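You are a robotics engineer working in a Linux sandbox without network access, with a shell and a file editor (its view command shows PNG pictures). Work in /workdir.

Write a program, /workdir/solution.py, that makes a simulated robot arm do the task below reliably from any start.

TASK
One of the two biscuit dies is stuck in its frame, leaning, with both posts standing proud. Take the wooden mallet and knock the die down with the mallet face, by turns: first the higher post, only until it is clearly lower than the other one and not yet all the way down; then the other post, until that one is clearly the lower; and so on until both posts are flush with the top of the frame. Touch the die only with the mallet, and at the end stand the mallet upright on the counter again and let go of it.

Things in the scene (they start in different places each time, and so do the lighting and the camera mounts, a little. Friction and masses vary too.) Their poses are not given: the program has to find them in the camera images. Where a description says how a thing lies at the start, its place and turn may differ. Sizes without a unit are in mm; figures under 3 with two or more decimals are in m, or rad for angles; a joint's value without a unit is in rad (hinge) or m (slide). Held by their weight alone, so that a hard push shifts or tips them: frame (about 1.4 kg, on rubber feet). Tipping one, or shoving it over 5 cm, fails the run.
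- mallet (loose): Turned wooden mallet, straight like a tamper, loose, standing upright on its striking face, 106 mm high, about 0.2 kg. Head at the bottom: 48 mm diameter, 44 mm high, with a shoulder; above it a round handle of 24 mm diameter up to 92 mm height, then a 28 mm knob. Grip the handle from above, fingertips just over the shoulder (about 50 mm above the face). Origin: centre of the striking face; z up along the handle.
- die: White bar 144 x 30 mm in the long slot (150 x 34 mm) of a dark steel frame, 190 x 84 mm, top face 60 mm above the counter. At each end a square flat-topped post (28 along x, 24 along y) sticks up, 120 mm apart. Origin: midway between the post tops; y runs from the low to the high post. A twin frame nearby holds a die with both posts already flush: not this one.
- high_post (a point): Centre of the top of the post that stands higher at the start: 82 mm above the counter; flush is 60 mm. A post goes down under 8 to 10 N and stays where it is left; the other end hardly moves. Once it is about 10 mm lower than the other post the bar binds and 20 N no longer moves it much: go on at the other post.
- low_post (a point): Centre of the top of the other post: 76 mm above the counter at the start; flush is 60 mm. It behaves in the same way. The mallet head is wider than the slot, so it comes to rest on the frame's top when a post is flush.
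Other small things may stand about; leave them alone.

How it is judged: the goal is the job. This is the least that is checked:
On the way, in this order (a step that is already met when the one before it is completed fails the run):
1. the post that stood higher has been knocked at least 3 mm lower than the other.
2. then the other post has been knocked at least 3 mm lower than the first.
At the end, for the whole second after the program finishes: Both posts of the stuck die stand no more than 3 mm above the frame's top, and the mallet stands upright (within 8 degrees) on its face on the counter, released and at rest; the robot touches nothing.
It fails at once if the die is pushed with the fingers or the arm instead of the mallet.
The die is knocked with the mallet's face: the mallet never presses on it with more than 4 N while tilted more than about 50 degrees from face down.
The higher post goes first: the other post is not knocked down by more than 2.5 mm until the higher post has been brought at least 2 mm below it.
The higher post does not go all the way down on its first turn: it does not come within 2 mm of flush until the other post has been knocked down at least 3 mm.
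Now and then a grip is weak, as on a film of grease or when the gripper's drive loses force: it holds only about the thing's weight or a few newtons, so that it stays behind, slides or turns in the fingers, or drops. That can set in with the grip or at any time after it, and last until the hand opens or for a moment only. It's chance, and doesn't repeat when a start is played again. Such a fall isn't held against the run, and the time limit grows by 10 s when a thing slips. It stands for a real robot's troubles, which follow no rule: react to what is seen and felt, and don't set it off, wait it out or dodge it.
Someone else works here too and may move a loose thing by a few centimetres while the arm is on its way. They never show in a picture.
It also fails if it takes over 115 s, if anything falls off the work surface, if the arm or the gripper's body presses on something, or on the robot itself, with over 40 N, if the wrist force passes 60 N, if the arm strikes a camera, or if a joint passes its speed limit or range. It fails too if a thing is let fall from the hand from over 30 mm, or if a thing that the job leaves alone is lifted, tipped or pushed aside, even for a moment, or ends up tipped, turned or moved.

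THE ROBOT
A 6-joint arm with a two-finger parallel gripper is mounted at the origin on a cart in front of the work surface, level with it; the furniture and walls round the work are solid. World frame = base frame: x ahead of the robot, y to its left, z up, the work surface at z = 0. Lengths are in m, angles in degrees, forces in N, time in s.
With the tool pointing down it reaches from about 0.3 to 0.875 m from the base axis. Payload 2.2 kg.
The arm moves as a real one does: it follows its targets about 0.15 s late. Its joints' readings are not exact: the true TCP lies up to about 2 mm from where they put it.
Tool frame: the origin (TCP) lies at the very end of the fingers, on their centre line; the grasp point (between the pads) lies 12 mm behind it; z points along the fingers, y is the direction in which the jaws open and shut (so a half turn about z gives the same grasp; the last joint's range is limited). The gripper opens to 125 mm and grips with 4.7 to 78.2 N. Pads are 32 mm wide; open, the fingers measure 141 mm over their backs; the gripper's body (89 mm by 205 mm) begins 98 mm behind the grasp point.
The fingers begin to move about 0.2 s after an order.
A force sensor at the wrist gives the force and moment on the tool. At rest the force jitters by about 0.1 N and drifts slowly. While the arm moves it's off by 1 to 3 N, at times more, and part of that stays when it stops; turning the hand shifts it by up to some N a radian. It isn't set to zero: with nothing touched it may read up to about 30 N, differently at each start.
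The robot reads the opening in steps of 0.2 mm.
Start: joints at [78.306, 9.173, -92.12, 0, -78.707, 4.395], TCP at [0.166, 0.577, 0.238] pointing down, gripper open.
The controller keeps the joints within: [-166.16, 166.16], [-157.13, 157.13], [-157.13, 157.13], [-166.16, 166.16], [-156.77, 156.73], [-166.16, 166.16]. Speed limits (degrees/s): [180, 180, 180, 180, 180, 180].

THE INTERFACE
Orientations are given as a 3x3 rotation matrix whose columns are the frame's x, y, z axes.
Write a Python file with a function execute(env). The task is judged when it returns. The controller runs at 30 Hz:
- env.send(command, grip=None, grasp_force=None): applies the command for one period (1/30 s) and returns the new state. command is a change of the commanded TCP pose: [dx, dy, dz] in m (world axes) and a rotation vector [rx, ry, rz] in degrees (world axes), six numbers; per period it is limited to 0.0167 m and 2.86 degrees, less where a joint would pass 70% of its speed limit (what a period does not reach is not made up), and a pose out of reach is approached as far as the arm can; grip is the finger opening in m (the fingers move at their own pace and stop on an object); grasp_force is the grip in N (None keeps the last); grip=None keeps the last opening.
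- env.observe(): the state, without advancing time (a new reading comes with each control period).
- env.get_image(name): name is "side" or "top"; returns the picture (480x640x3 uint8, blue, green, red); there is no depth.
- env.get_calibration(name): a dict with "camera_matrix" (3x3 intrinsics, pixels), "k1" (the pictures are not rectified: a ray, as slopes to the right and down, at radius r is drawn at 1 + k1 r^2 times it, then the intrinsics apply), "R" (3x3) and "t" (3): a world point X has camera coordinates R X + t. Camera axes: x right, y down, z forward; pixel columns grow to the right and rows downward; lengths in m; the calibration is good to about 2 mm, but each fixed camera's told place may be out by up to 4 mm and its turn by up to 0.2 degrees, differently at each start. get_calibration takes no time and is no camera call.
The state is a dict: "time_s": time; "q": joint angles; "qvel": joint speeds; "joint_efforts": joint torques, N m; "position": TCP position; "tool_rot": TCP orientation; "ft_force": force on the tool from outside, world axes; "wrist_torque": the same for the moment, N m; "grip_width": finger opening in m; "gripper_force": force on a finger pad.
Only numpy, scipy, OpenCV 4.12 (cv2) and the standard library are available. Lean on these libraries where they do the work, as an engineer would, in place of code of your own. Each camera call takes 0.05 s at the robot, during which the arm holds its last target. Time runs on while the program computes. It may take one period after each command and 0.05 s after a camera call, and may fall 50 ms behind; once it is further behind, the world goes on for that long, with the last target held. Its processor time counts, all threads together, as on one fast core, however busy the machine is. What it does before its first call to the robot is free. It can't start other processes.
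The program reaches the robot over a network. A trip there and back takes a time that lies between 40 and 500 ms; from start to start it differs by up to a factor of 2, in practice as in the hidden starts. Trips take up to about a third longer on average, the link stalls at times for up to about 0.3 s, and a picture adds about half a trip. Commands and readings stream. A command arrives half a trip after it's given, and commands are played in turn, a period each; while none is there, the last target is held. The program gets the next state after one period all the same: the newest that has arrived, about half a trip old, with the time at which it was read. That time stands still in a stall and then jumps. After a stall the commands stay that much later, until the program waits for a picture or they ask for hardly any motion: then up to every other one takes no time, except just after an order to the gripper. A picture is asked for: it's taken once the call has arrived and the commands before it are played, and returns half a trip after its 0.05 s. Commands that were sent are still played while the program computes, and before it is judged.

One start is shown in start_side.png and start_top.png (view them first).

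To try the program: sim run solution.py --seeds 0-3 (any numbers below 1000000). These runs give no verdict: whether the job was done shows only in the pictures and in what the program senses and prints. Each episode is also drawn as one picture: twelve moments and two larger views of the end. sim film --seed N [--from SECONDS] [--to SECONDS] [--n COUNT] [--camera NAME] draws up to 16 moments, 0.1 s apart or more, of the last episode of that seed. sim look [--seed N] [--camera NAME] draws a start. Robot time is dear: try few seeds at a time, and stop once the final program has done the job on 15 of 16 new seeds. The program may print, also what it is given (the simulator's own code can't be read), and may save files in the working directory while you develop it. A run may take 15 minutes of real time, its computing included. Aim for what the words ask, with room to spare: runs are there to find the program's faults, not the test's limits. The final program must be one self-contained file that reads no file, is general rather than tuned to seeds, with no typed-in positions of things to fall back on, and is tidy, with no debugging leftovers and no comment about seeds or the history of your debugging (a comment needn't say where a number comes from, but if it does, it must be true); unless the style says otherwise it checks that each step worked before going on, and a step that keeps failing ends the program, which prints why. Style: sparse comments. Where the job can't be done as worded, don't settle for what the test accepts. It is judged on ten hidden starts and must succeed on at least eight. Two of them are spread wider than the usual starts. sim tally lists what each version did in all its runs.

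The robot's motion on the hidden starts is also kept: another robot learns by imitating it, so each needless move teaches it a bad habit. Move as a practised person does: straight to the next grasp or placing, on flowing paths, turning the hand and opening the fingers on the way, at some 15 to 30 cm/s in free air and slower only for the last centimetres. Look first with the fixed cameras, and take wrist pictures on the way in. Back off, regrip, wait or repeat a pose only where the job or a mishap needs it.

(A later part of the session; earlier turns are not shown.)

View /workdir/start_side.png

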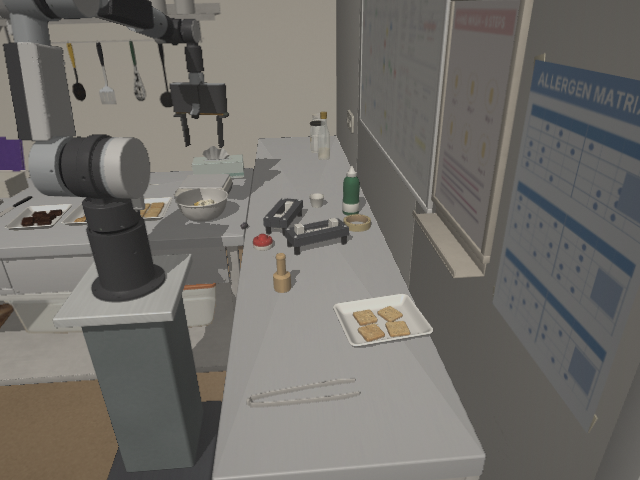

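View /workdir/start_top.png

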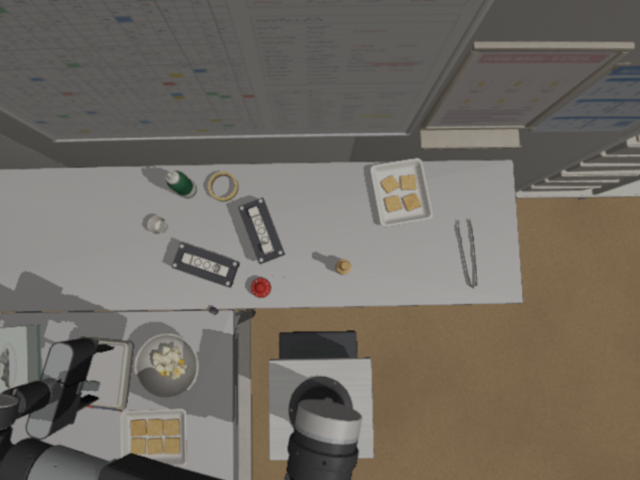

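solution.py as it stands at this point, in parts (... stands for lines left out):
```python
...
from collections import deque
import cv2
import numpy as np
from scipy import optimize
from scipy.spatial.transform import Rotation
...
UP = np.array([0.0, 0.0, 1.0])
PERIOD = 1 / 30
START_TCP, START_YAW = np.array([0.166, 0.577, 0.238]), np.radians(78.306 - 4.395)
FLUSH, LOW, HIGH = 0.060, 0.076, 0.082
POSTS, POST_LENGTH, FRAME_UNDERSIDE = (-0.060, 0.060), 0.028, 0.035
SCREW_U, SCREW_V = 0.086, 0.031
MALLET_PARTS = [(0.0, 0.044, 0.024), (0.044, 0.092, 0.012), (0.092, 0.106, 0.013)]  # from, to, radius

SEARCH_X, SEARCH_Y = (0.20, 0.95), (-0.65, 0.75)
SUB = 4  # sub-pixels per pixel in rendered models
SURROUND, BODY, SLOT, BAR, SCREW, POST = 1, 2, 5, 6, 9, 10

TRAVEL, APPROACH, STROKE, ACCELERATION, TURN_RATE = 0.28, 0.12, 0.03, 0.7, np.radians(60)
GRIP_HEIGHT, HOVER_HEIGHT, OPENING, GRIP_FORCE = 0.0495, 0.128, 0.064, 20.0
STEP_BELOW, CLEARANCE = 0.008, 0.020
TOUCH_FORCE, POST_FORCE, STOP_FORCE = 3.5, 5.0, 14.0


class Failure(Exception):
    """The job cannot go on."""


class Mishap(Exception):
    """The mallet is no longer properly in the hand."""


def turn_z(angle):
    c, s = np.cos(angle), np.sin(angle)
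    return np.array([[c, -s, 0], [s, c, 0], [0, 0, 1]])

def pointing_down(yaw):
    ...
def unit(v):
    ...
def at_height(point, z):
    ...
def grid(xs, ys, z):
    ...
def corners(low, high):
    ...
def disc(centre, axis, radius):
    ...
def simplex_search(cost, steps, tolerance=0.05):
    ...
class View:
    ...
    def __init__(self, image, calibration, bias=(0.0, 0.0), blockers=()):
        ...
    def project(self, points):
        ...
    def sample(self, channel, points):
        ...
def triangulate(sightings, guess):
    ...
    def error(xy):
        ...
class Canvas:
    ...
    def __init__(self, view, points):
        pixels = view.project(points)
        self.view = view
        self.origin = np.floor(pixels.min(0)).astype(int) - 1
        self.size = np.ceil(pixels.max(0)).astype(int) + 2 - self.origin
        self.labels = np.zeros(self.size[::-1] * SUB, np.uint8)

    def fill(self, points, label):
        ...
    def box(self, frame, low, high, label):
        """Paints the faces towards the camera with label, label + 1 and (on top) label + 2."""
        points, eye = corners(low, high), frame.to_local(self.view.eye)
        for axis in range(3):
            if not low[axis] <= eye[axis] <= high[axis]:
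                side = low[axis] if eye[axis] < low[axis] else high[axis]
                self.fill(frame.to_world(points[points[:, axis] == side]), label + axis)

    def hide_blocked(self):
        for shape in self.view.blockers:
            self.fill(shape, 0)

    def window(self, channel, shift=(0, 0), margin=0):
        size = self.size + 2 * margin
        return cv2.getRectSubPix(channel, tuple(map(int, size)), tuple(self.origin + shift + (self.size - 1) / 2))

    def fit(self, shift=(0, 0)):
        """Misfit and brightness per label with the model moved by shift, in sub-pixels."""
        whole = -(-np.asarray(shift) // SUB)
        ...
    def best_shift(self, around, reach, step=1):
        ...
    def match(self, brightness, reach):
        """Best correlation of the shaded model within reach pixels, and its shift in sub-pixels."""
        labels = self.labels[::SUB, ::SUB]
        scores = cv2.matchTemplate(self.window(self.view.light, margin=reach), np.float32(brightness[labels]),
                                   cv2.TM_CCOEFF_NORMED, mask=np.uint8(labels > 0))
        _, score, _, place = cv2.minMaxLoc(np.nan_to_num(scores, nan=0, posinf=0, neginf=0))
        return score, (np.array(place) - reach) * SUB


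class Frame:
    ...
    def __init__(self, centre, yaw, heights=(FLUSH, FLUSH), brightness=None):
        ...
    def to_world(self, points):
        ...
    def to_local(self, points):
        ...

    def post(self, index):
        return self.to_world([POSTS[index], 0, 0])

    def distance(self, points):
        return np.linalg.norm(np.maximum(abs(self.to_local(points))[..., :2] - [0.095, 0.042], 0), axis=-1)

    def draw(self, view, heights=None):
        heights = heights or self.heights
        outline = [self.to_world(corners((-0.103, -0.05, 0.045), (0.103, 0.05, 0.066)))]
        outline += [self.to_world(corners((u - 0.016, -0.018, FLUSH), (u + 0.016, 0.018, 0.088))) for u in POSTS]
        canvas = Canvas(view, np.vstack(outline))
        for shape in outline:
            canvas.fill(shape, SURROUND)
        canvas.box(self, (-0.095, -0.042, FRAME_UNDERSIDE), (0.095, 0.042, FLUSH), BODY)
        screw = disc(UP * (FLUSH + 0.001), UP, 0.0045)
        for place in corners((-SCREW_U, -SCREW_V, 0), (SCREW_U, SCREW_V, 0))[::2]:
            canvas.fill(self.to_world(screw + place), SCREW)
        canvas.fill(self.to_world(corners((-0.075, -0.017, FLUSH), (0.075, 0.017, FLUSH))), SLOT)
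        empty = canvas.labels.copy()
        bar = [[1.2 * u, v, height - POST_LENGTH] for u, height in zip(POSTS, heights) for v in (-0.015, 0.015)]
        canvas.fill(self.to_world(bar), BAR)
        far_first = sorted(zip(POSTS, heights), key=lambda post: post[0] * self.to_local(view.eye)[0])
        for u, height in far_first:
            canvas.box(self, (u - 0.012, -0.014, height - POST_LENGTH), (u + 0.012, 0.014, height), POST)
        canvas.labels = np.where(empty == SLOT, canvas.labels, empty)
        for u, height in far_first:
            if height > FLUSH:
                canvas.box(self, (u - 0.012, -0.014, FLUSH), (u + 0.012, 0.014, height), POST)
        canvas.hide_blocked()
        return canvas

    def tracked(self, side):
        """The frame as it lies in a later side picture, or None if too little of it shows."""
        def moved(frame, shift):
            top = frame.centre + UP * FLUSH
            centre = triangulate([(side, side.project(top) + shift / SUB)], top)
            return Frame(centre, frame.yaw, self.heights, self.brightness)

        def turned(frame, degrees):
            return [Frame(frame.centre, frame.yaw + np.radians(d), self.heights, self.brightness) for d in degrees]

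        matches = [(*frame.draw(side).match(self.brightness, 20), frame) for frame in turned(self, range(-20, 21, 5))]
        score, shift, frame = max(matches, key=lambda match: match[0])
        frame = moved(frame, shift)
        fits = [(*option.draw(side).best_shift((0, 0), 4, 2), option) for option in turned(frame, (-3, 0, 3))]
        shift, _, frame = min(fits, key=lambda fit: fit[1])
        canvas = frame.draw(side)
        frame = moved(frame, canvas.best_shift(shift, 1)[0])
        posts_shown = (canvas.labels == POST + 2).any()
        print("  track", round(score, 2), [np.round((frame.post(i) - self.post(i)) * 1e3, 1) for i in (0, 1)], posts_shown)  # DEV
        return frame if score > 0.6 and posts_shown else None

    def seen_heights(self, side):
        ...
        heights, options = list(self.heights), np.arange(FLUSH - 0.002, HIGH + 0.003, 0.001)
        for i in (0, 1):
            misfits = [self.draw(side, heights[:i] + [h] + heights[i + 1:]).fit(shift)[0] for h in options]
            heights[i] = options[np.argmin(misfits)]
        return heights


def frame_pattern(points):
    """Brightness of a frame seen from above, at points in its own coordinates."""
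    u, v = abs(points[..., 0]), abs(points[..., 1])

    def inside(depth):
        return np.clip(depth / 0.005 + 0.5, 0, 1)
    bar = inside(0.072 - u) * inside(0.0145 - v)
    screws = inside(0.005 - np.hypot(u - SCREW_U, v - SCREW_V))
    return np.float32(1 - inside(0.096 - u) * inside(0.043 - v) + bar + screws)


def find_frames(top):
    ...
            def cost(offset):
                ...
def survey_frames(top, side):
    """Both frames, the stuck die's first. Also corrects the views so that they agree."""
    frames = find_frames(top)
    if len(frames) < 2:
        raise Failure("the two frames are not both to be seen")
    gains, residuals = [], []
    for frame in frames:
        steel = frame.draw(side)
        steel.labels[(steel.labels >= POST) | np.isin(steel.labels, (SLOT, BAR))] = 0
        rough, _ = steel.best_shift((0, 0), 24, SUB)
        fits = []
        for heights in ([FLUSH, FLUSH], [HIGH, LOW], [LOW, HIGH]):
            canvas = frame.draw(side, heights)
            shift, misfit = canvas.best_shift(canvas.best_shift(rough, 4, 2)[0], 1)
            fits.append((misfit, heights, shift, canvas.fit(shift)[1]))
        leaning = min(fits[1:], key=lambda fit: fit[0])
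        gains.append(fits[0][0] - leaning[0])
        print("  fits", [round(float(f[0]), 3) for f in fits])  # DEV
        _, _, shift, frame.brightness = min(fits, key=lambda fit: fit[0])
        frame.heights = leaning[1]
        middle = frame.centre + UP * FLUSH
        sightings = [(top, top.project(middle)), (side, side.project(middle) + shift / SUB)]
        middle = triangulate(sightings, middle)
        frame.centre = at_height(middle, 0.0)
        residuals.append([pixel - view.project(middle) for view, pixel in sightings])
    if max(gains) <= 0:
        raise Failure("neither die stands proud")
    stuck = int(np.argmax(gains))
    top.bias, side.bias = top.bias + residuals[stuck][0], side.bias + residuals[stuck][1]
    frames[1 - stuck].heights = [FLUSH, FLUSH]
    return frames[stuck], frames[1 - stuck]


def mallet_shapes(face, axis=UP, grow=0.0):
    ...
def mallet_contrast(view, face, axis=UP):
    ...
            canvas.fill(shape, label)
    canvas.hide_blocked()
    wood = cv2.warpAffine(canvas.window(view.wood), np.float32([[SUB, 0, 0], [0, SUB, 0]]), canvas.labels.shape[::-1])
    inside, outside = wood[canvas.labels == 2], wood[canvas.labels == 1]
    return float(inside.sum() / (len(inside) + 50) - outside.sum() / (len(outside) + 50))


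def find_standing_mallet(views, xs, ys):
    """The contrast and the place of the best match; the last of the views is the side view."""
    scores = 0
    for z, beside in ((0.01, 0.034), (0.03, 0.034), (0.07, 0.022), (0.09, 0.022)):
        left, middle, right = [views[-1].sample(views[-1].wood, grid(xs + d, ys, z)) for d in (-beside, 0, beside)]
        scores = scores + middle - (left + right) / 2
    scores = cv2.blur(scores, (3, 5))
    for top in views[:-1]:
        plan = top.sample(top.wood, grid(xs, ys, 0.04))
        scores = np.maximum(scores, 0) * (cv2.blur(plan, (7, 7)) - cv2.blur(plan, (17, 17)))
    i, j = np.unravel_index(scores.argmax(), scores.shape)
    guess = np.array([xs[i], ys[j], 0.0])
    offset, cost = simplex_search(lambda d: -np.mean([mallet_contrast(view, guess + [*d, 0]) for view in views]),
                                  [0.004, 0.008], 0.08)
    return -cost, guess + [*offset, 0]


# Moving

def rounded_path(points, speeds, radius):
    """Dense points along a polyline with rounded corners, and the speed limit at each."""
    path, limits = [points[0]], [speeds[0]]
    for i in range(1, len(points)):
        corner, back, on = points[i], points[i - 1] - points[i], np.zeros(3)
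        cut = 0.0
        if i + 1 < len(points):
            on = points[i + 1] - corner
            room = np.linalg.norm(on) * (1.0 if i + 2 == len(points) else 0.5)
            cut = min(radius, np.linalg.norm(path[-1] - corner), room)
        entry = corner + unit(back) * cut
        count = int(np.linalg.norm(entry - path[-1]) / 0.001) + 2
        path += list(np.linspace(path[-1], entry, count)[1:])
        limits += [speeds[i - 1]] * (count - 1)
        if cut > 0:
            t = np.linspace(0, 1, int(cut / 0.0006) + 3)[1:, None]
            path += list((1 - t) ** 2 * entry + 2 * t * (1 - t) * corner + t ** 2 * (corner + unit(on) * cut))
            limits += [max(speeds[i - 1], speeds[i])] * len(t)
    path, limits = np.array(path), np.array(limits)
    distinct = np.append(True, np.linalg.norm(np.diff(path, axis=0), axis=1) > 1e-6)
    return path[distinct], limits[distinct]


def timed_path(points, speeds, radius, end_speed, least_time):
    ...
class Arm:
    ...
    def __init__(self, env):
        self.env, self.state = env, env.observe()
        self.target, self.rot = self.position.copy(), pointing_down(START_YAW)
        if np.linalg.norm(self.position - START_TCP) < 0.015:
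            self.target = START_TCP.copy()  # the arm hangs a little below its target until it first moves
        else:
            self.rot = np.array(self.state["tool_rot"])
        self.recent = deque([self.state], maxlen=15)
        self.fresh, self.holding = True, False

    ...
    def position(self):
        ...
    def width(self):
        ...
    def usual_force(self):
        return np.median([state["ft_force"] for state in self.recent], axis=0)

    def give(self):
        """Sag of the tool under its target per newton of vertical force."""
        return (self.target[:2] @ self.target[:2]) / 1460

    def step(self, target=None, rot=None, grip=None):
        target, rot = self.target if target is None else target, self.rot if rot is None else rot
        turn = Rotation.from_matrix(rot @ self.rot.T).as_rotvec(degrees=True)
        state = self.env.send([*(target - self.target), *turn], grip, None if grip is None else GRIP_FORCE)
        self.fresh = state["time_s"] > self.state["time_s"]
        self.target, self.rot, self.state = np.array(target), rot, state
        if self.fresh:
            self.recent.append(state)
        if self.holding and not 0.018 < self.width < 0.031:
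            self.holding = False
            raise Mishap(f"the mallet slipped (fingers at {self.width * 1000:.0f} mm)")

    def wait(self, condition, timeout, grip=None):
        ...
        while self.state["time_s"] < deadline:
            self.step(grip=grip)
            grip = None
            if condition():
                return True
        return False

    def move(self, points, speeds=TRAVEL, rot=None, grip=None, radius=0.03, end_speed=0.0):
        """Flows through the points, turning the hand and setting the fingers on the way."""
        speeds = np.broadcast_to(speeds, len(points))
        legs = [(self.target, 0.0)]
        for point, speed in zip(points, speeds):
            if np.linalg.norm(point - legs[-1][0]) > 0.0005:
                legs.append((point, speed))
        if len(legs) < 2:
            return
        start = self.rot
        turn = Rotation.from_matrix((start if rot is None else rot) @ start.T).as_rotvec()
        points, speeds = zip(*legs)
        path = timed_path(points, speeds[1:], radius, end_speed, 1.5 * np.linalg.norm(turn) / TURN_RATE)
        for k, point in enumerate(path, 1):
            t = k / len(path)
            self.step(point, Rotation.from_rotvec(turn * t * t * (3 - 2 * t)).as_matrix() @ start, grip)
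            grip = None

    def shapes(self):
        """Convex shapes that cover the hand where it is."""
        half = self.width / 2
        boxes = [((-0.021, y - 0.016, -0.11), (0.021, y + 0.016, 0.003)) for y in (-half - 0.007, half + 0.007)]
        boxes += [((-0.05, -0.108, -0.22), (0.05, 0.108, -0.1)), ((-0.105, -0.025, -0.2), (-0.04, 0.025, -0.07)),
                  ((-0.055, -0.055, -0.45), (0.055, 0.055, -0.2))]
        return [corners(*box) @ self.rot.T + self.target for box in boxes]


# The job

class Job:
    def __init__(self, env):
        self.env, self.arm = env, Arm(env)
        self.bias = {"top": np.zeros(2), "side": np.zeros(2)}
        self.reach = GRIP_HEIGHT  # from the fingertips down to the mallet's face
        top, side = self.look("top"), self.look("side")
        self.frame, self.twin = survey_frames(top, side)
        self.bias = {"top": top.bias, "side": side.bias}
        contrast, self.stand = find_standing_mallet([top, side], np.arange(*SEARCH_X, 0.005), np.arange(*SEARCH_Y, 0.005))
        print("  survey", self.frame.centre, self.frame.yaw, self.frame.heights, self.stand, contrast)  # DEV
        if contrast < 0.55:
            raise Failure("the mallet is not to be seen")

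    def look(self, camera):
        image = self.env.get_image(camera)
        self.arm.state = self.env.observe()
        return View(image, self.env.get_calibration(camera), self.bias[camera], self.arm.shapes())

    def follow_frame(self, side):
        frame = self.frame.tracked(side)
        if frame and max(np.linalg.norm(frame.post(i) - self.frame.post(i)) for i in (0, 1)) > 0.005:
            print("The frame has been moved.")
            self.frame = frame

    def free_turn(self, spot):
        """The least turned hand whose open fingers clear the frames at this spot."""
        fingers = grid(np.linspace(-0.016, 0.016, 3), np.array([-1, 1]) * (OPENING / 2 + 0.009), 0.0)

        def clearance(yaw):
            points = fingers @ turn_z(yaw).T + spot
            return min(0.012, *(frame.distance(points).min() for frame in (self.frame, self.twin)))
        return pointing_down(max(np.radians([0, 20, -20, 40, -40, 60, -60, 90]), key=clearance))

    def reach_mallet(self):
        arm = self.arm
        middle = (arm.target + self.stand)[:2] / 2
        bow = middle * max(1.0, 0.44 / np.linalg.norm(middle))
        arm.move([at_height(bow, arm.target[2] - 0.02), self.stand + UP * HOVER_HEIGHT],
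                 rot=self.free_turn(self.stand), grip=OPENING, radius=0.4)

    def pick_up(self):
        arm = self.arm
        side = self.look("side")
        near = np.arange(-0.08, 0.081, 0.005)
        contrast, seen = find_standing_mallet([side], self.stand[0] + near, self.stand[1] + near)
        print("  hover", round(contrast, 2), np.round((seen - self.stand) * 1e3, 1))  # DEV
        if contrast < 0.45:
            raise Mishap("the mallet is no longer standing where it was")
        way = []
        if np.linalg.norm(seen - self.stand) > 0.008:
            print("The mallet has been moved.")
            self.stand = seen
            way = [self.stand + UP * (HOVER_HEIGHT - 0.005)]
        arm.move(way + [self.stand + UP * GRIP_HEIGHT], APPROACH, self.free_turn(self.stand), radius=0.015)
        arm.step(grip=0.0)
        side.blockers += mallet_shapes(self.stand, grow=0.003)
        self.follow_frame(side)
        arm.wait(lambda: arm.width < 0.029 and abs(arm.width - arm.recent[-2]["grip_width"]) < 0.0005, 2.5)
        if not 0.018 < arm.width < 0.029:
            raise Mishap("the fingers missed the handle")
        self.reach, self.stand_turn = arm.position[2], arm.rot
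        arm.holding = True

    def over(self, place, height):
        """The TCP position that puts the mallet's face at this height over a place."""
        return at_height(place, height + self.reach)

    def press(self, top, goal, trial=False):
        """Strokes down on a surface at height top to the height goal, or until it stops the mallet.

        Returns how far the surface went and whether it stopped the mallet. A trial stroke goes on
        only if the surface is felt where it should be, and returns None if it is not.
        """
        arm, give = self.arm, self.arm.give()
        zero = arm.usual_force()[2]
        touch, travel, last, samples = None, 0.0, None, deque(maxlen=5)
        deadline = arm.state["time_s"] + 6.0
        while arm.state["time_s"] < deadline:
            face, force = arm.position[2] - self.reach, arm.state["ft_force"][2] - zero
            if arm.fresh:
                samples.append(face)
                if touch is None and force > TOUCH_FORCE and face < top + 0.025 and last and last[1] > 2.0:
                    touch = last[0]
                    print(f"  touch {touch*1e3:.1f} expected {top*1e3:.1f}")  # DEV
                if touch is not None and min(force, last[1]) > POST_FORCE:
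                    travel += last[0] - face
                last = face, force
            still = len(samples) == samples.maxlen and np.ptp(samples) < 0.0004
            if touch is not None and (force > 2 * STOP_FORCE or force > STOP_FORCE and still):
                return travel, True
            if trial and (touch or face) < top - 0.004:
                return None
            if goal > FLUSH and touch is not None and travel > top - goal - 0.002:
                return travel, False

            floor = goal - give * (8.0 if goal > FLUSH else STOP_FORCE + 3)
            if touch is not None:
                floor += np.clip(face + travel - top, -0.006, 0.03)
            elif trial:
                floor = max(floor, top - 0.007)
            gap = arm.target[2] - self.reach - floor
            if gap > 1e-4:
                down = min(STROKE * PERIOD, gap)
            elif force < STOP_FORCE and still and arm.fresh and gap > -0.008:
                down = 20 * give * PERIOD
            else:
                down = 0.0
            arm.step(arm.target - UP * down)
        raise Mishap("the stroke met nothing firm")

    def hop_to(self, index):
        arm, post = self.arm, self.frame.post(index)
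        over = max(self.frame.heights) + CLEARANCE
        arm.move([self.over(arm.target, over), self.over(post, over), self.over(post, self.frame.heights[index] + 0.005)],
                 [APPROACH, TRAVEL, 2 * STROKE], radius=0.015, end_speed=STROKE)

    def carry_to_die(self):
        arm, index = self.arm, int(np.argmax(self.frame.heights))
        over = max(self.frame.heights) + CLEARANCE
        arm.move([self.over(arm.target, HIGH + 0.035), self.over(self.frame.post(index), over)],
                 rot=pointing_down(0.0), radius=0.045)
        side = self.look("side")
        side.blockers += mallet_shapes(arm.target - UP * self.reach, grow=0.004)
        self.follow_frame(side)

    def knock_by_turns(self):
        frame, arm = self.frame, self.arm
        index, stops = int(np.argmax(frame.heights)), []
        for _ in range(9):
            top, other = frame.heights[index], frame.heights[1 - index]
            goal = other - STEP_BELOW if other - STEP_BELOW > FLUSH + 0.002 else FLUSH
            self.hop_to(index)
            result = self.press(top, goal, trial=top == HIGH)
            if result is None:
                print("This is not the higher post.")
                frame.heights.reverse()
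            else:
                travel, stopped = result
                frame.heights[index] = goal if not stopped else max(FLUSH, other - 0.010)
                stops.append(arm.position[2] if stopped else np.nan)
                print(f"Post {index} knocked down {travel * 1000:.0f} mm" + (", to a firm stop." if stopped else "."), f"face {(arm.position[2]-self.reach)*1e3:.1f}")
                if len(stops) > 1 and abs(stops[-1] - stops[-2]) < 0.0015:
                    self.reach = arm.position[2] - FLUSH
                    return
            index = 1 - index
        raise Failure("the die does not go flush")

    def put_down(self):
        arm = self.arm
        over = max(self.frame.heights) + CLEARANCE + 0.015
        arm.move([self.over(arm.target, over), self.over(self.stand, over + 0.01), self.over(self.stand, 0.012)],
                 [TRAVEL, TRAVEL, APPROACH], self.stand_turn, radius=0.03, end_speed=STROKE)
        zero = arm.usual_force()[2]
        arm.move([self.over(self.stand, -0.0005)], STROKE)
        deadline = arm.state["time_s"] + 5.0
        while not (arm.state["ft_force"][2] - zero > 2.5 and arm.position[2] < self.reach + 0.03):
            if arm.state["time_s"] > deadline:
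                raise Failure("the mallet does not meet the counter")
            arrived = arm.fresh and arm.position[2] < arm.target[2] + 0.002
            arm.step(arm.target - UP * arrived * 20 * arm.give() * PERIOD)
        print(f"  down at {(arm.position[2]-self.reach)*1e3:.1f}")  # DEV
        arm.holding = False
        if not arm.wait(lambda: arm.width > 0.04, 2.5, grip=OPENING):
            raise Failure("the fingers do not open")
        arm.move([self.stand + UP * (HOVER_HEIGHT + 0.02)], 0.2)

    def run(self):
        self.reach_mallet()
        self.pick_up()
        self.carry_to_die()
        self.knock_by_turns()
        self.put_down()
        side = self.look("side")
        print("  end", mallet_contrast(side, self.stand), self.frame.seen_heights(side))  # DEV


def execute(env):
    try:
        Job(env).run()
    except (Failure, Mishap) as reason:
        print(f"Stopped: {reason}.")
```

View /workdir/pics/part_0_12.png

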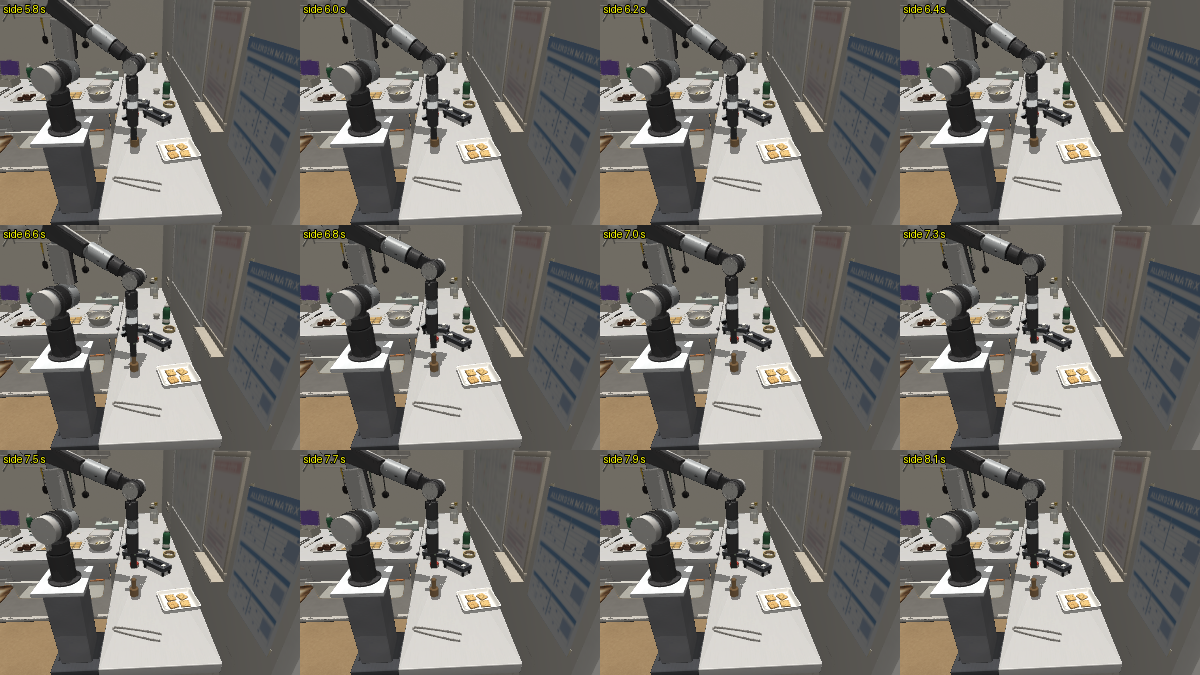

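```bash
cd /workdir; python3 - <<'E'
s=open('solution.py').read()
def rep(a,b):
    global s
    assert s.count(a)==1,(s.count(a),a); s=s.replace(a,b)
def between(a,b,new):
    global s
    i=s.index(a); j=s.index(b,i); s=s[:i]+new+s[j:]

rep("STEP_BELOW, CLEARANCE = 0.008, 0.020","SHOULDER = 0.046  # the mallet slides no further up the fingers than this\nSTEP_BELOW, BINDS_AT, CLEARANCE = 0.008, 0.010, 0.024")
rep("TOUCH_FORCE, POST_FORCE, STOP_FORCE = 3.5, 5.0, 14.0","TOUCH_FORCE, POST_FORCE, STOP_FORCE = 3.5, 5.5, 14.0\nCREEP = 20.0  # N/s, when feeling for a firm stop\nATTEMPTS = 8")
rep('"""The mallet is no longer properly in the hand."""','"""A step went wrong, but can be made good."""')
between("    def window(self","    def fit(",'''    def window(self, channel, shift=(0, 0), margin=(0, 0)):
        size = self.size + 2 * np.asarray(margin)
        return cv2.getRectSubPix(channel, tuple(map(int, size)), tuple(self.origin + shift + (self.size - 1) / 2))

''')
rep("within reach pixels, and","within reach (columns, rows), and")
rep("    def draw(self, view, heights=None):",'''    def shape(self):
        return self.to_world(corners((-0.095, -0.042, 0.0), (0.095, 0.042, FLUSH)))

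    def draw(self, view, heights=None):''')
between("    def tracked(self","def frame_pattern",'''    def tracked(self, side, least_shown):
        """The frame as it lies in a later side picture; unchanged if too little of it shows."""
        def moved(frame, shift):
            top = frame.centre + UP * FLUSH
            centre = triangulate([(side, side.project(top) + shift / SUB)], top)
            return Frame(centre, frame.yaw, self.heights, self.brightness)

        if self.draw(side).shown < least_shown:
            return self
        matches = []
        for degrees in range(-20, 21, 5):
            frame = Frame(self.centre, self.yaw + np.radians(degrees), self.heights, self.brightness)
            score, shift = frame.draw(side).match(self.brightness, (18, 9))
            matches.append((score - 0.03 * (degrees != 0), moved(frame, shift)))
        score, frame = max(matches, key=lambda match: match[0])
        canvas = frame.draw(side)
        frame = moved(frame, canvas.best_shift(canvas.best_shift((0, 0), 6, 2)[0], 1)[0])
        print("  track", round(score, 2), round(canvas.shown, 2), np.round((frame.centre - self.centre) * 1e3, 1), round(np.degrees(frame.yaw - self.yaw)))  # DEV
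        if score < 0.55 or max(np.linalg.norm(frame.post(i) - self.post(i)) for i in (0, 1)) < 0.005:
            return self
        print("The frame has been moved.")
        return frame

    def seen_heights(self, side):
        """The posts' heights; the known ones stand unless the picture clearly says otherwise."""
        shift, known = self.draw(side).best_shift((0, 0), 5)
        heights, options = list(self.heights), np.arange(FLUSH, HIGH + 0.001, 0.002)
        for i in (0, 1):
            misfits = [self.draw(side, self.heights[:i] + [h] + self.heights[i + 1:]).fit(shift)[0] for h in options]
            print("  height", i, round(options[np.argmin(misfits)], 3), round(known - min(misfits), 4))  # DEV
            if min(misfits) < known - 0.008:
                heights[i] = float(options[np.argmin(misfits)])
        return heights


''')
rep('''    def hide_blocked(self):
        for shape in self.view.blockers:
            self.fill(shape, 0)
''','''    def hide_blocked(self):
        drawn = np.count_nonzero(self.labels)
        for shape in self.view.blockers:
            self.fill(shape, 0)
        self.shown = np.count_nonzero(self.labels) / drawn
''')
rep("        self.view = view\n","        self.view, self.shown = view, 1.0\n")
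between("# Moving","def rounded_path",'''def find_fallen_mallet(top, side, frames):
    """The mallet's face and axis, however it has come to rest."""
    xs, ys = np.arange(*SEARCH_X, 0.005), np.arange(*SEARCH_Y, 0.005)
    plan = cv2.GaussianBlur(top.sample(top.wood, grid(xs, ys, 0.04)), (0, 0), 4)
    i, j = np.unravel_index(plan.argmax(), plan.shape)
    ray = np.array([xs[i], ys[j], 0.04]) - top.eye

    def face_and_axis(pose):
        axis = turn_z(pose[3]) @ [np.sin(pose[4]), 0, np.cos(pose[4])]
        return pose[:3] - 0.03 * axis, axis

    def cost(pose):
        return -0.6 * mallet_contrast(top, *face_and_axis(pose)) - 0.4 * mallet_contrast(side, *face_and_axis(pose))

    def guess(z, heading, tilt):
        return np.array([*(top.eye + ray * (z - top.eye[2]) / ray[2]), heading, tilt])

    def refined(pose, free):
        steps = np.diag([0.005, 0.005, 0.005, 0.2, 0.2])[free]
        offset, value = simplex_search(lambda d: cost(pose + d @ steps), np.ones(len(free)))
        return value, pose + offset @ steps

    headings = np.radians(np.arange(0, 360, 20))
    on_frame = min(frame.distance(guess(FLUSH, 0, 0)[:3]) for frame in frames) < 0.02
    fits = []
    for level in (0.0, FLUSH) if on_frame else (0.0,):
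        fits.append(refined(guess(level + 0.03, 0, 0), [0, 1, 2] if level else [0, 1]))
        fits.append(refined(min((guess(level + 0.024, h, np.pi / 2) for h in headings), key=cost), [0, 1, 3]))
    leaning = [guess(z, h, tilt) for z in (0.035, 0.065, 0.095) for h in headings[::2] for tilt in (0.4, 0.9, 1.4, 1.9)]
    for pose in sorted(leaning, key=cost)[:2] + [min(fits, key=lambda fit: fit[0])[1]]:
        value, pose = refined(pose, [0, 1, 2, 3, 4])
        fits.append((value + 0.05, pose))
    value, pose = min(fits, key=lambda fit: fit[0])
    print("  fallen", [round(f[0], 2) for f in fits], np.round(pose, 3))  # DEV
    if -value < 0.35:
        raise Failure("the mallet is not to be seen")
    return face_and_axis(pose)


# Moving

''')
between("        self.recent = deque","    @property",'''        self.recent = deque([self.state] * 2, maxlen=15)
        self.velocity, self.fresh = np.zeros(3), True
        self.held_width, self.slack_readings = None, 0

''')
between("    def step(self","    def wait(",'''    def still(self):
        return np.ptp([state["position"] for state in list(self.recent)[-5:]], axis=0).max() < 0.0005

    def between_fingers(self):
        return 0.018 < self.width < 0.052 and self.state["gripper_force"] > 0.5

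    def grip_is_firm(self, usual_width):
        """The fingers flex, so their reading grows as the knob slides towards the tips."""
        return self.state["gripper_force"] > GRIP_FORCE / 2 and -0.002 < self.width - usual_width < 0.0005

    def step(self, target=None, rot=None, grip=None):
        target, rot = self.target if target is None else target, self.rot if rot is None else rot
        turn = Rotation.from_matrix(rot @ self.rot.T).as_rotvec(degrees=True)
        self.velocity = target - self.target
        state = self.env.send([*self.velocity, *turn], grip, None if grip is None else GRIP_FORCE)
        self.fresh = state["time_s"] > self.state["time_s"]
        self.target, self.rot, self.state = np.array(target), rot, state
        if self.fresh:
            self.recent.append(state)
        if self.fresh and self.held_width:
            self.slack_readings = 0 if self.grip_is_firm(self.held_width) else self.slack_readings + 1
            if self.slack_readings >= 3:
                raise Mishap("the mallet slips in the fingers")

    def halt(self):
        velocity = self.velocity
        for share in (0.8, 0.6, 0.4, 0.2):
            self.step(self.target + share * velocity)
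        self.wait(lambda: self.still() and np.linalg.norm(self.position - self.target) < 0.01, 1.5)

''')
rep("radius=0.03, end_speed=0.0):","radius=0.03, end_speed=0.0, guarded=False):")
rep("        start = self.rot\n","        start, zero = self.rot, self.usual_force()\n")
rep('''@ start, grip)
            grip = None
''','''@ start, grip)
            grip = None
            if guarded and np.linalg.norm(self.state["ft_force"] - zero) > 12:
                self.move([self.position + UP * 0.01])
                raise Mishap("the fingers bumped into something")
''')
rep("@ self.rot.T + self.target for","@ self.rot.T + self.position for")
s=s[:s.index("# The job")]+'''# The job

class Job:
    def __init__(self, env):
        self.env, self.arm = env, Arm(env)
        self.bias = {"top": np.zeros(2), "side": np.zeros(2)}
        top, side = self.look("top"), self.look("side")
        xs, ys = np.arange(*SEARCH_X, 0.005), np.arange(*SEARCH_Y, 0.005)
        contrast, rough = find_standing_mallet([top, side], xs, ys)
        if contrast < 0.5:
            raise Failure("the mallet is not to be seen")
        side.blockers = mallet_shapes(rough, grow=0.004)
        self.frame, self.twin = survey_frames(top, side)
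        side.blockers = []
        self.bias = {"top": top.bias, "side": side.bias}
        _, self.place = find_standing_mallet([top, side], rough[0] + NEARBY, rough[1] + NEARBY)  # where it last stood
        self.stand = self.place  # its spot on the counter
        self.other_wood = [self.wood_apart_from_mallet(view) for view in (top, side)]
        self.reach = GRIP_HEIGHT  # from the fingertips down to the mallet's face
        self.turn, self.flush = int(np.argmax(self.frame.heights)), False
        self.doubts = 0  # how often the higher post was not felt where it was seen
        print("  survey", self.frame.centre, self.frame.yaw, self.frame.heights, self.stand, contrast)  # DEV

    def wood_apart_from_mallet(self, view):
        wood = cv2.dilate(view.wood, np.ones((3, 3)))
        outline = view.project(np.vstack(mallet_shapes(self.place, grow=0.012)))
        return cv2.fillConvexPoly(wood, cv2.convexHull(np.int32(outline)), 0)

    def look(self, camera):
        image = self.env.get_image(camera)
        self.arm.state = self.env.observe()
        return View(image, self.env.get_calibration(camera), self.bias[camera], self.arm.shapes())

    def follow_frame(self, side, mallet_face, least_shown):
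        side.blockers += mallet_shapes(mallet_face, grow=0.004)
        if np.linalg.norm(self.twin.centre - side.eye) < np.linalg.norm(self.frame.centre - side.eye):
            side.blockers.append(self.twin.shape())
        self.frame = self.frame.tracked(side, least_shown)

    def room(self, points):
        return np.minimum(self.frame.distance(points), self.twin.distance(points))

    def free_turn(self, place):
        """The least turned hand whose open fingers clear the frames."""
        if place[2] > 0:
            return pointing_down(0.0)
        fingers = grid(np.linspace(-0.016, 0.016, 3), np.array([-1, 1]) * (OPENING / 2 + 0.009), 0.0)
        return pointing_down(max(np.radians([0, 20, -20, 40, -40, 60, -60, 90]),
                                 key=lambda yaw: min(0.012, self.room(fingers @ turn_z(yaw).T + place).min())))

    def free_stand(self):
        """The mallet's own spot, or the nearest clear one if a frame has been moved up to it."""
        spots = self.stand + grid(NEARBY, NEARBY, 0.0).reshape(-1, 3)
        spots = spots[self.room(spots) > min(0.042, self.room(spots).max() - 0.001)]
        return spots[np.linalg.norm(spots - self.stand, axis=1).argmin()]

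    def over(self, place, height):
        """The TCP position that puts the mallet's face at this height over a place."""
        return at_height(place, height + self.reach)

    def fly_to(self, point, rot):
        """With the hand empty, on a bow that keeps clear of the robot's base."""
        arm = self.arm
        middle = (arm.target + point)[:2] / 2
        bow = middle * max(1.0, 0.44 / np.linalg.norm(middle))
        arm.move([at_height(bow, max(arm.target[2], point[2]) - 0.02), point], rot=rot, grip=OPENING, radius=0.4)

    def sight_mallet(self, side, leeway):
        """Whether the mallet still stands within leeway of its place, which is brought up to date."""
        contrast, seen = find_standing_mallet([side], self.place[0] + NEARBY, self.place[1] + NEARBY, self.place[2])
        away = np.linalg.norm(seen - self.place)
        print("  sight", round(contrast, 2), np.round((seen - self.place) * 1e3, 1))  # DEV
        if contrast < 0.55 or away > leeway:
            return False
        if away > 0.008:
            print("The mallet has shifted.")
            self.place = seen
        return True

    def approach(self):
        self.fly_to(self.place + UP * HOVER_HEIGHT, self.free_turn(self.place))
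        side = self.look("side")
        if not self.sight_mallet(side, 0.08):
            raise Mishap("the mallet is not where it was")
        self.stand = self.place
        self.follow_frame(side, self.place, 0.55)

    def close_fingers(self):
        arm = self.arm
        arm.wait(lambda: arm.width < 0.029 and abs(arm.width - arm.recent[-2]["grip_width"]) < 0.0001, 2.5, grip=0.0)
        if not arm.between_fingers() or arm.width > 0.029:
            raise Mishap("the fingers missed the handle")
        if not arm.grip_is_firm(arm.width):
            raise Mishap("the grip is weak")
        arm.held_width, arm.slack_readings = arm.width, 0

    def take_mallet(self):
        arm, way = self.arm, [self.place + UP * GRIP_HEIGHT]
        if np.linalg.norm((arm.target - self.place)[:2]) > 0.004:
            way.insert(0, at_height(self.place, min(arm.target[2], self.place[2] + HOVER_HEIGHT) - 0.004))
        arm.move(way, APPROACH, self.free_turn(self.place), radius=0.015, guarded=True)
        self.close_fingers()
        self.reach = arm.position[2] - self.place[2]

    def carry_to_die(self):
        """Stops over the post whose turn it is, to see if the frame was moved or the mallet has slid."""
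        arm, post = self.arm, self.frame.post(self.turn)
        lift = HIGH + CLEARANCE + min(0.012, np.linalg.norm((arm.target - post)[:2]) / 10)
        arm.move([self.over(arm.target, max(lift, arm.target[2] - self.reach)), self.over(post, HIGH + CLEARANCE)],
                 rot=pointing_down(0.0), radius=0.04)
        side, face = self.look("side"), arm.position - UP * self.reach
        lower = max(np.arange(0, 0.045, 0.005), key=lambda d: mallet_contrast(side, face - UP * d))
        (across, more), cost = simplex_search(
            lambda d: -mallet_contrast(side, face + [d[0], 0, -lower - d[1]]), [0.003, 0.003], 0.2)
        lower += more
        print(f"  in hand {-cost:.2f} across {across*1e3:.1f} lower {lower*1e3:.1f}")  # DEV
        if -cost > 0.5 and lower > 0.007:
            print(f"The mallet has slid down {lower * 1000:.0f} mm.")
            self.reach += lower - 0.004  # errs towards an early touch
        self.follow_frame(side, face + [across, 0, -lower], 0.15)

    def hop_to_post(self):
        arm, post = self.arm, self.frame.post(self.turn)
        way, speeds = [self.over(post, self.frame.heights[self.turn] + 0.006)], [2 * STROKE]
        if np.linalg.norm((arm.target - post)[:2]) > 0.004:
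            over = max(max(self.frame.heights) + CLEARANCE, arm.target[2] - self.reach)
            way, speeds = [self.over(arm.target, over), self.over(post, over)] + way, [APPROACH, TRAVEL] + speeds
        arm.move(way, speeds, radius=0.018, end_speed=STROKE)

    def knock(self, goal):
        """One stroke on the post whose turn it is, to the goal height or to a firm stop.

        Returns "moved" or "stopped", or "missed" if the untouched higher post is not felt in time
        to spare the lower one. Only travel under load counts, as the mallet may slide in the fingers.
        """
        arm, heights = self.arm, self.frame.heights
        top, give, zero = heights[self.turn], arm.give(), arm.usual_force()[2]
        wary = top == HIGH and self.doubts < 2
        touch, travel, last_face, last_force = None, 0.0, top, 0.0
        deadline = arm.state["time_s"] + 6.0
        while arm.state["time_s"] < deadline:
            face, force = arm.position[2] - self.reach, arm.state["ft_force"][2] - zero
            if arm.fresh:
                if touch is None and force > TOUCH_FORCE and last_force > 2.0 and abs(arm.position - arm.target)[:2].max() < 0.006:
                    touch = last_face
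                    print(f"  touch {touch*1e3:.1f} expected {top*1e3:.1f}")  # DEV
                if wary and (face if touch is None else touch) < top - 0.004:
                    return "missed"
                if touch is not None and min(force, last_force) > POST_FORCE:
                    travel += last_face - face
                    heights[self.turn] = max(top - travel, goal)
                    self.place = at_height(arm.position, heights[self.turn])
                last_face, last_force = face, force
            if touch is not None and (force > 2 * STOP_FORCE or force > STOP_FORCE and arm.still()):
                heights[self.turn] = max(FLUSH, heights[1 - self.turn] - BINDS_AT)
                self.reach = max(arm.position[2] - heights[self.turn], SHOULDER)
                return "stopped"
            if touch is not None and goal > FLUSH and travel > top - goal - 0.002:
                heights[self.turn] = goal
                self.reach = max(self.reach + face + travel - top, SHOULDER)
                return "moved"

            floor = goal - give * (8.0 if goal > FLUSH else STOP_FORCE + 3)
            if touch is not None:
                floor += max(face + travel - top, SHOULDER - self.reach)
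            elif wary:
                floor = top - 0.007
            gap = arm.target[2] - self.reach - floor
            down = min(STROKE * PERIOD, gap) if gap > 0.0001 else 0.0
            if not down and force < STOP_FORCE and arm.fresh and arm.still() and gap > -0.012:
                down = CREEP * give * PERIOD
            arm.step(arm.target - UP * down)
        raise Mishap("the stroke met nothing firm")

    def knock_by_turns(self):
        """Both posts are flush when the mallet is stopped at the same height over each."""
        heights, last_stop = self.frame.heights, np.inf
        for _ in range(10):
            goal = heights[1 - self.turn] - STEP_BELOW
            self.hop_to_post()
            outcome = self.knock(goal if goal > FLUSH + 0.002 else FLUSH)
            if outcome == "missed":
                print("This post is lower than it looked.")
                heights.reverse()
                self.doubts += 1
            else:
                self.place = at_height(self.arm.position, heights[self.turn])
                print(f"Post {self.turn + 1} is down to {heights[self.turn] * 1000:.0f} mm.")
                print(f"    {outcome} z {self.arm.position[2]*1e3:.1f} reach {self.reach*1e3:.1f}")  # DEV
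            stop = self.arm.position[2] if outcome == "stopped" else np.nan
            if abs(stop - last_stop) < 0.0015:
                self.flush = True
                return
            self.turn, last_stop = 1 - self.turn, stop
        raise Failure("the die does not go flush")

    def lower_and_release(self, floor):
        """Lowers the TCP to the height floor, or until the mallet is felt to stand, and lets go."""
        arm = self.arm
        zero, deadline = arm.usual_force()[2], arm.state["time_s"] + 8.0
        while True:
            force = arm.state["ft_force"][2] - zero
            if force > 8.0 or force > 2.5 and arm.still():
                break
            if arm.state["time_s"] > deadline or arm.target[2] < floor - 0.015:
                raise Mishap("the mallet finds nothing to stand on")
            down = min(STROKE * PERIOD, arm.target[2] - floor)
            if down < 0.0001:
                arrived = arm.fresh and arm.position[2] < arm.target[2] + 0.002
                down = CREEP * arm.give() * PERIOD * arrived
            arm.step(arm.target - UP * down)
        print(f"  down at {(arm.position[2]-floor)*1e3:.1f} force {force:.1f}")  # DEV
        self.release()

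    def release(self):
        arm = self.arm
        arm.held_width = None
        arm.move([at_height(arm.target, max(arm.target[2], arm.position[2] - 0.001))], APPROACH)
        if not arm.wait(lambda: arm.width > OPENING - 0.012, 2.5, grip=OPENING):
            raise Failure("the fingers do not open")

    def set_down(self, place, slid=0.0):
        """Stands the mallet at a place; it may hang lower than known by up to slid."""
        arm, rot = self.arm, self.free_turn(place)
        floor, near = place[2] + self.reach - 0.001, self.over(place, place[2] + 0.012 + slid)
        if np.linalg.norm((arm.target - place)[:2]) > 0.015:
            over = max(max(self.frame.heights) + CLEARANCE + 0.012 + slid, arm.target[2] - self.reach)
            arm.move([self.over(arm.target, over), self.over(place, over), near],
                     [TRAVEL, TRAVEL, APPROACH], rot, radius=0.035, end_speed=STROKE)
        elif arm.target[2] > near[2]:
            arm.move([at_height(arm.target, near[2])], APPROACH, end_speed=STROKE)
        self.place = at_height(arm.target, place[2])
        if arm.position[2] < floor + 0.002 and arm.still():
            self.release()
        else:
            self.lower_and_release(floor)

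    def withdraw_and_check(self):
        arm = self.arm
        arm.move([at_height(arm.target, max(arm.target[2], HOVER_HEIGHT + 0.02))], 0.2)
        side = self.look("side")
        if not self.sight_mallet(side, 0.03):
            raise Mishap("the mallet is not standing")
        self.follow_frame(side, self.place, 0.55)
        heights = self.frame.seen_heights(side)
        if max(heights) > FLUSH + 0.003:
            self.frame.heights, self.turn, self.flush = heights, int(np.argmax(heights)), False
            raise Mishap("a post still stands proud")

    def recover(self):
        """Ends with the mallet firmly held, or standing under the open hand."""
        arm, usual_width = self.arm, self.arm.held_width
        arm.held_width = None
        arm.halt()
        if arm.between_fingers() and abs(arm.rot[2, 2]) > 0.99:
            if usual_width and arm.grip_is_firm(usual_width):
                arm.held_width, arm.slack_readings = usual_width, 0
                return
            supports = [self.free_stand(), self.place]
            if not arm.grip_is_firm(arm.width):  # too weak to push the post down, and not fit to go far
                supports.append(self.frame.post(self.turn) + UP * self.frame.heights[self.turn])
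            elif self.place[2] > 0:
                supports.pop()
            self.set_down(min(supports, key=lambda place: np.linalg.norm((place - arm.target)[:2])), slid=0.035)
            return
        if arm.between_fingers():
            self.release()
        arm.move([at_height(arm.target, max(arm.target[2], self.place[2] + HOVER_HEIGHT))], APPROACH)
        arm.step(grip=OPENING)
        if abs(arm.rot[2, 2]) > 0.99 and self.sight_mallet(self.look("side"), 0.012):
            arm.wait(lambda: arm.width > OPENING - 0.004, 1.5)
            return
        self.search()

    def search(self):
        """Draws the arm out of both cameras' way, finds the mallet and gets it standing."""
        arm = self.arm
        arm.move([at_height(arm.target, max(arm.target[2], 0.19))])
        self.fly_to(START_TCP, pointing_down(np.radians(40)))
        views = [self.look("top"), self.look("side")]
        self.frame = self.frame.tracked(views[1], 0.55)
        for view, other in zip(views, self.other_wood):
            view.wood = np.maximum(view.wood - other, 0)
        face, axis = find_fallen_mallet(*views, (self.frame, self.twin))
        if axis[2] < np.cos(np.radians(15)):
            self.stand_up(face, axis)
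        else:
            self.place = face if face[2] > 0.02 else at_height(face, 0.0)
            self.fly_to(self.place + UP * HOVER_HEIGHT, self.free_turn(self.place))

    def stand_up(self, face, axis):
        """Takes the handle with the hand leaning over the knob, and stands the mallet on the counter."""
        print("The mallet has fallen over.")
        arm = self.arm
        heading, tilt = np.arctan2(axis[1], axis[0]), np.arccos(axis[2])
        lean = min(tilt, max(np.radians(30), tilt - np.radians(65)))
        flip = pointing_down(0.0 if abs(heading) < np.pi / 2 else np.pi)

        def hand(heading, lean):
            return Rotation.from_euler("ZY", [heading, lean]).as_matrix() @ flip
        rot = hand(heading, lean)
        grasp = face + 0.072 * axis + 0.009 * rot[:, 2]
        self.fly_to(grasp - 0.05 * rot[:, 2] + UP * 0.1, rot)
        arm.move([grasp - 0.05 * rot[:, 2], grasp], [APPROACH, 0.04], grip=0.056, guarded=True)
        self.close_fingers()

        sideways = np.pi / 2  # the hand then leans along the counter, clear of the wall
        upright = hand(sideways, lean - tilt)
        offset = upright @ rot.T @ (grasp - face)
        self.place = self.free_stand()
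        arm.move([arm.target + UP * 0.03], APPROACH, end_speed=0.05)
        arm.move([at_height(arm.target, 0.2), at_height(self.place + offset, 0.2)], rot=hand(sideways, 0.0))
        arm.move([self.place + offset + UP * 0.1], rot=upright)
        arm.move([self.place + offset + UP * 0.015], APPROACH, end_speed=STROKE)
        self.lower_and_release(offset[2] + 0.003)
        back = arm.target - 0.06 * upright[:, 2]
        arm.move([back, at_height(back, 0.16)], APPROACH)
        arm.move([self.place + UP * (HOVER_HEIGHT + 0.01)], rot=self.free_turn(self.place))
        if not self.sight_mallet(self.look("side"), 0.04):
            raise Mishap("the mallet is not standing")

    def run(self):
        prepare = self.approach
        for _ in range(ATTEMPTS):
            try:
                prepare()
                if not self.arm.held_width and (not self.flush or self.place[2] > 0):
                    self.take_mallet()
                if not self.flush:
                    self.carry_to_die()
                    self.knock_by_turns()
                if self.arm.held_width:
                    self.set_down(self.free_stand())
                self.withdraw_and_check()
                print("Both posts are flush and the mallet stands on the counter.")
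                return
            except Mishap as reason:
                print(f"Mishap: {reason}.")
                prepare, last_reason = self.recover, reason
        raise Failure(f"too many mishaps, the last being that {last_reason}")


def execute(env):
    try:
        Job(env).run()
    except Failure as reason:
        print(f"Stopped: {reason}.")
'''
rep("SUB = 4 ","NEARBY = np.linspace(-0.07, 0.07, 29)\nSUB = 4 ")
rep("def find_standing_mallet(views, xs, ys):","def find_standing_mallet(views, xs, ys, level=0.0):")
rep("grid(xs + d, ys, z))","grid(xs + d, ys, level + z))")
rep("guess = np.array([xs[i], ys[j], 0.0])","guess = np.array([xs[i], ys[j], level])")
rep('''    for frame in frames:
        steel''','''    blockers = side.blockers
    for frame, other in zip(frames, frames[::-1]):
        behind = np.linalg.norm(frame.centre - side.eye) > np.linalg.norm(other.centre - side.eye)
        side.blockers = blockers + [other.shape()] * int(behind)
        steel''')
open('solution.py','w').write(s)
E
cat > replay.py <<'E'
import solution as S, pickle, sys, numpy as np
from solution import *
for sd in sys.argv[1:]:
    L,I=pickle.load(open(f'logs/s{sd}.pkl','rb')); print('seed',sd)
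    class E:
        k=-1
        def observe(s): return I[max(s.k,0)][4]
        def get_image(s,n): s.k+=1; return I[s.k][1]
        def get_calibration(s,n): return I[s.k][2]
    j=Job(E()); a=j.arm; a.move=lambda *x,**k:None; a.rot=pointing_down(0.)
    try:
        j.approach(); j.reach=.0505; j.carry_to_die(); j.frame.heights=[FLUSH,FLUSH]; j.withdraw_and_check()
    except (IndexError,Mishap) as e: print('  !!',repr(e))
E
python3 replay.py 3 4 5 6 7 8 9 10 11 12 | grep -v survey
```

```text
seed 3
  fits [0.175, 0.227, 0.22]
  fits [0.243, 0.229, 0.18]
  sight 0.79 [-0.1  6.6  0. ]
  in hand 0.89 across -2.3 lower 4.9
  track 0.73 0.92 [-14.2  16.8   0. ] 0
The frame has been moved.
  sight 0.71 [-1.3  2.5  0. ]
  height 0 0.06 0.0
  height 1 0.06 0.0
seed 4
  fits [0.099, 0.152, 0.154]
  fits [0.22, 0.145, 0.182]
  sight 0.9 [-0.3 -0.3  0. ]
  track 0.91 1.0 [0. 0. 0.] 0
  in hand 0.77 across -6.0 lower 2.4
  track 0.86 0.87 [-0.2 -1.5  0. ] 0
  sight 0.89 [0.2 0.4 0. ]
  track 0.91 1.0 [0. 0. 0.] 0
  height 0 0.06 0.0
  height 1 0.06 0.0
seed 5
  fits [0.301, 0.381, 0.373]
  fits [0.257, 0.22, 0.199]
  sight 0.9 [-0.1 -0.2  0. ]
  track 0.95 0.89 [0. 0. 0.] 0
  in hand 0.89 across -4.5 lower 3.0
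  track 0.88 0.95 [-0.7  2.   0. ] 0
  sight 0.9 [-1.3  0.5  0. ]
  track 0.94 0.87 [-0.8  0.1  0. ] 0
  height 0 0.06 0.0
  height 1 0.06 0.0
seed 6
  fits [0.142, 0.206, 0.206]
  fits [0.214, 0.188, 0.145]
  sight 0.92 [-0.8  3.   0. ]
  track 0.96 0.81 [-0.8 -1.5  0. ] 0
  in hand 0.89 across -4.7 lower 1.7
  track 0.89 0.96 [0. 0. 0.] 0
  sight 0.91 [-2.1  2.1  0. ]
  track 0.95 0.86 [-0.8 -1.5  0. ] 0
  height 0 0.06 0.0
  height 1 0.06 0.0
seed 7
  fits [0.146, 0.199, 0.21]
  fits [0.206, 0.191, 0.171]
  sight 0.92 [-0.5  2.5  0. ]
  in hand 0.85 across -1.5 lower 1.0
  track 0.89 0.97 [0.  2.6 0. ] 0
  sight 0.92 [-0.8  2.1  0. ]
  height 0 0.06 0.0
  height 1 0.06 0.0
seed 8
  fits [0.207, 0.14, 0.116]
  fits [0.094, 0.159, 0.169]
  sight 0.68 [-0.7  1.5  0. ]
  track 0.88 0.73 [ 8.3 12.7  0. ] 0
The frame has been moved.
  in hand 0.89 across -0.4 lower 1.4
  track 0.89 0.97 [0.1 1.5 0. ] 0
  sight 0.8 [-0.  -2.1  0. ]
  track 0.95 0.75 [ 0.7 -0.1  0. ] 0
  height 0 0.06 0.0
  height 1 0.06 0.0
seed 9
  fits [0.211, 0.269, 0.253]
  fits [0.271, 0.235, 0.225]
  sight 0.87 [0.2 2.3 0. ]
  in hand 0.86 across 1.1 lower -0.5
  track 0.81 1.0 [-19.3 -12.1   0. ] 0
The frame has been moved.
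  sight 0.86 [0.4 1.7 0. ]
  height 0 0.082 0.0
  height 1 0.062 0.0003
seed 10
  fits [0.107, 0.173, 0.179]
  fits [0.206, 0.123, 0.155]
  sight 0.79 [0.  2.2 0. ]
  track 0.94 1.0 [0. 0. 0.] 0
  in hand 0.78 across -9.6 lower -1.8
  track 0.85 0.92 [-0.4  2.9  0. ] 0
  sight 0.8 [-0.7  4.1  0. ]
  track 0.94 1.0 [-0.7 -0.   0. ] 0
  height 0 0.06 0.0
  height 1 0.06 0.0
seed 11
  fits [0.237, 0.196, 0.22]
  fits [0.084, 0.147, 0.152]
  sight 0.9 [-0.6  1.4  0. ]
  track 0.88 0.97 [0. 0. 0.] 0
  in hand 0.87 across -5.4 lower 5.8
  track 0.87 0.69 [0.2 1.6 0. ] 0
  sight 0.9 [-0.8  0.9  0. ]
  track 0.88 0.98 [0. 0. 0.] 0
  height 0 0.06 0.0
  height 1 0.06 0.0
seed 12
  fits [0.18, 0.235, 0.243]
  fits [0.216, 0.162, 0.188]
  sight 0.92 [0.4 2.4 0. ]
  !! IndexError('list index out of range')
```

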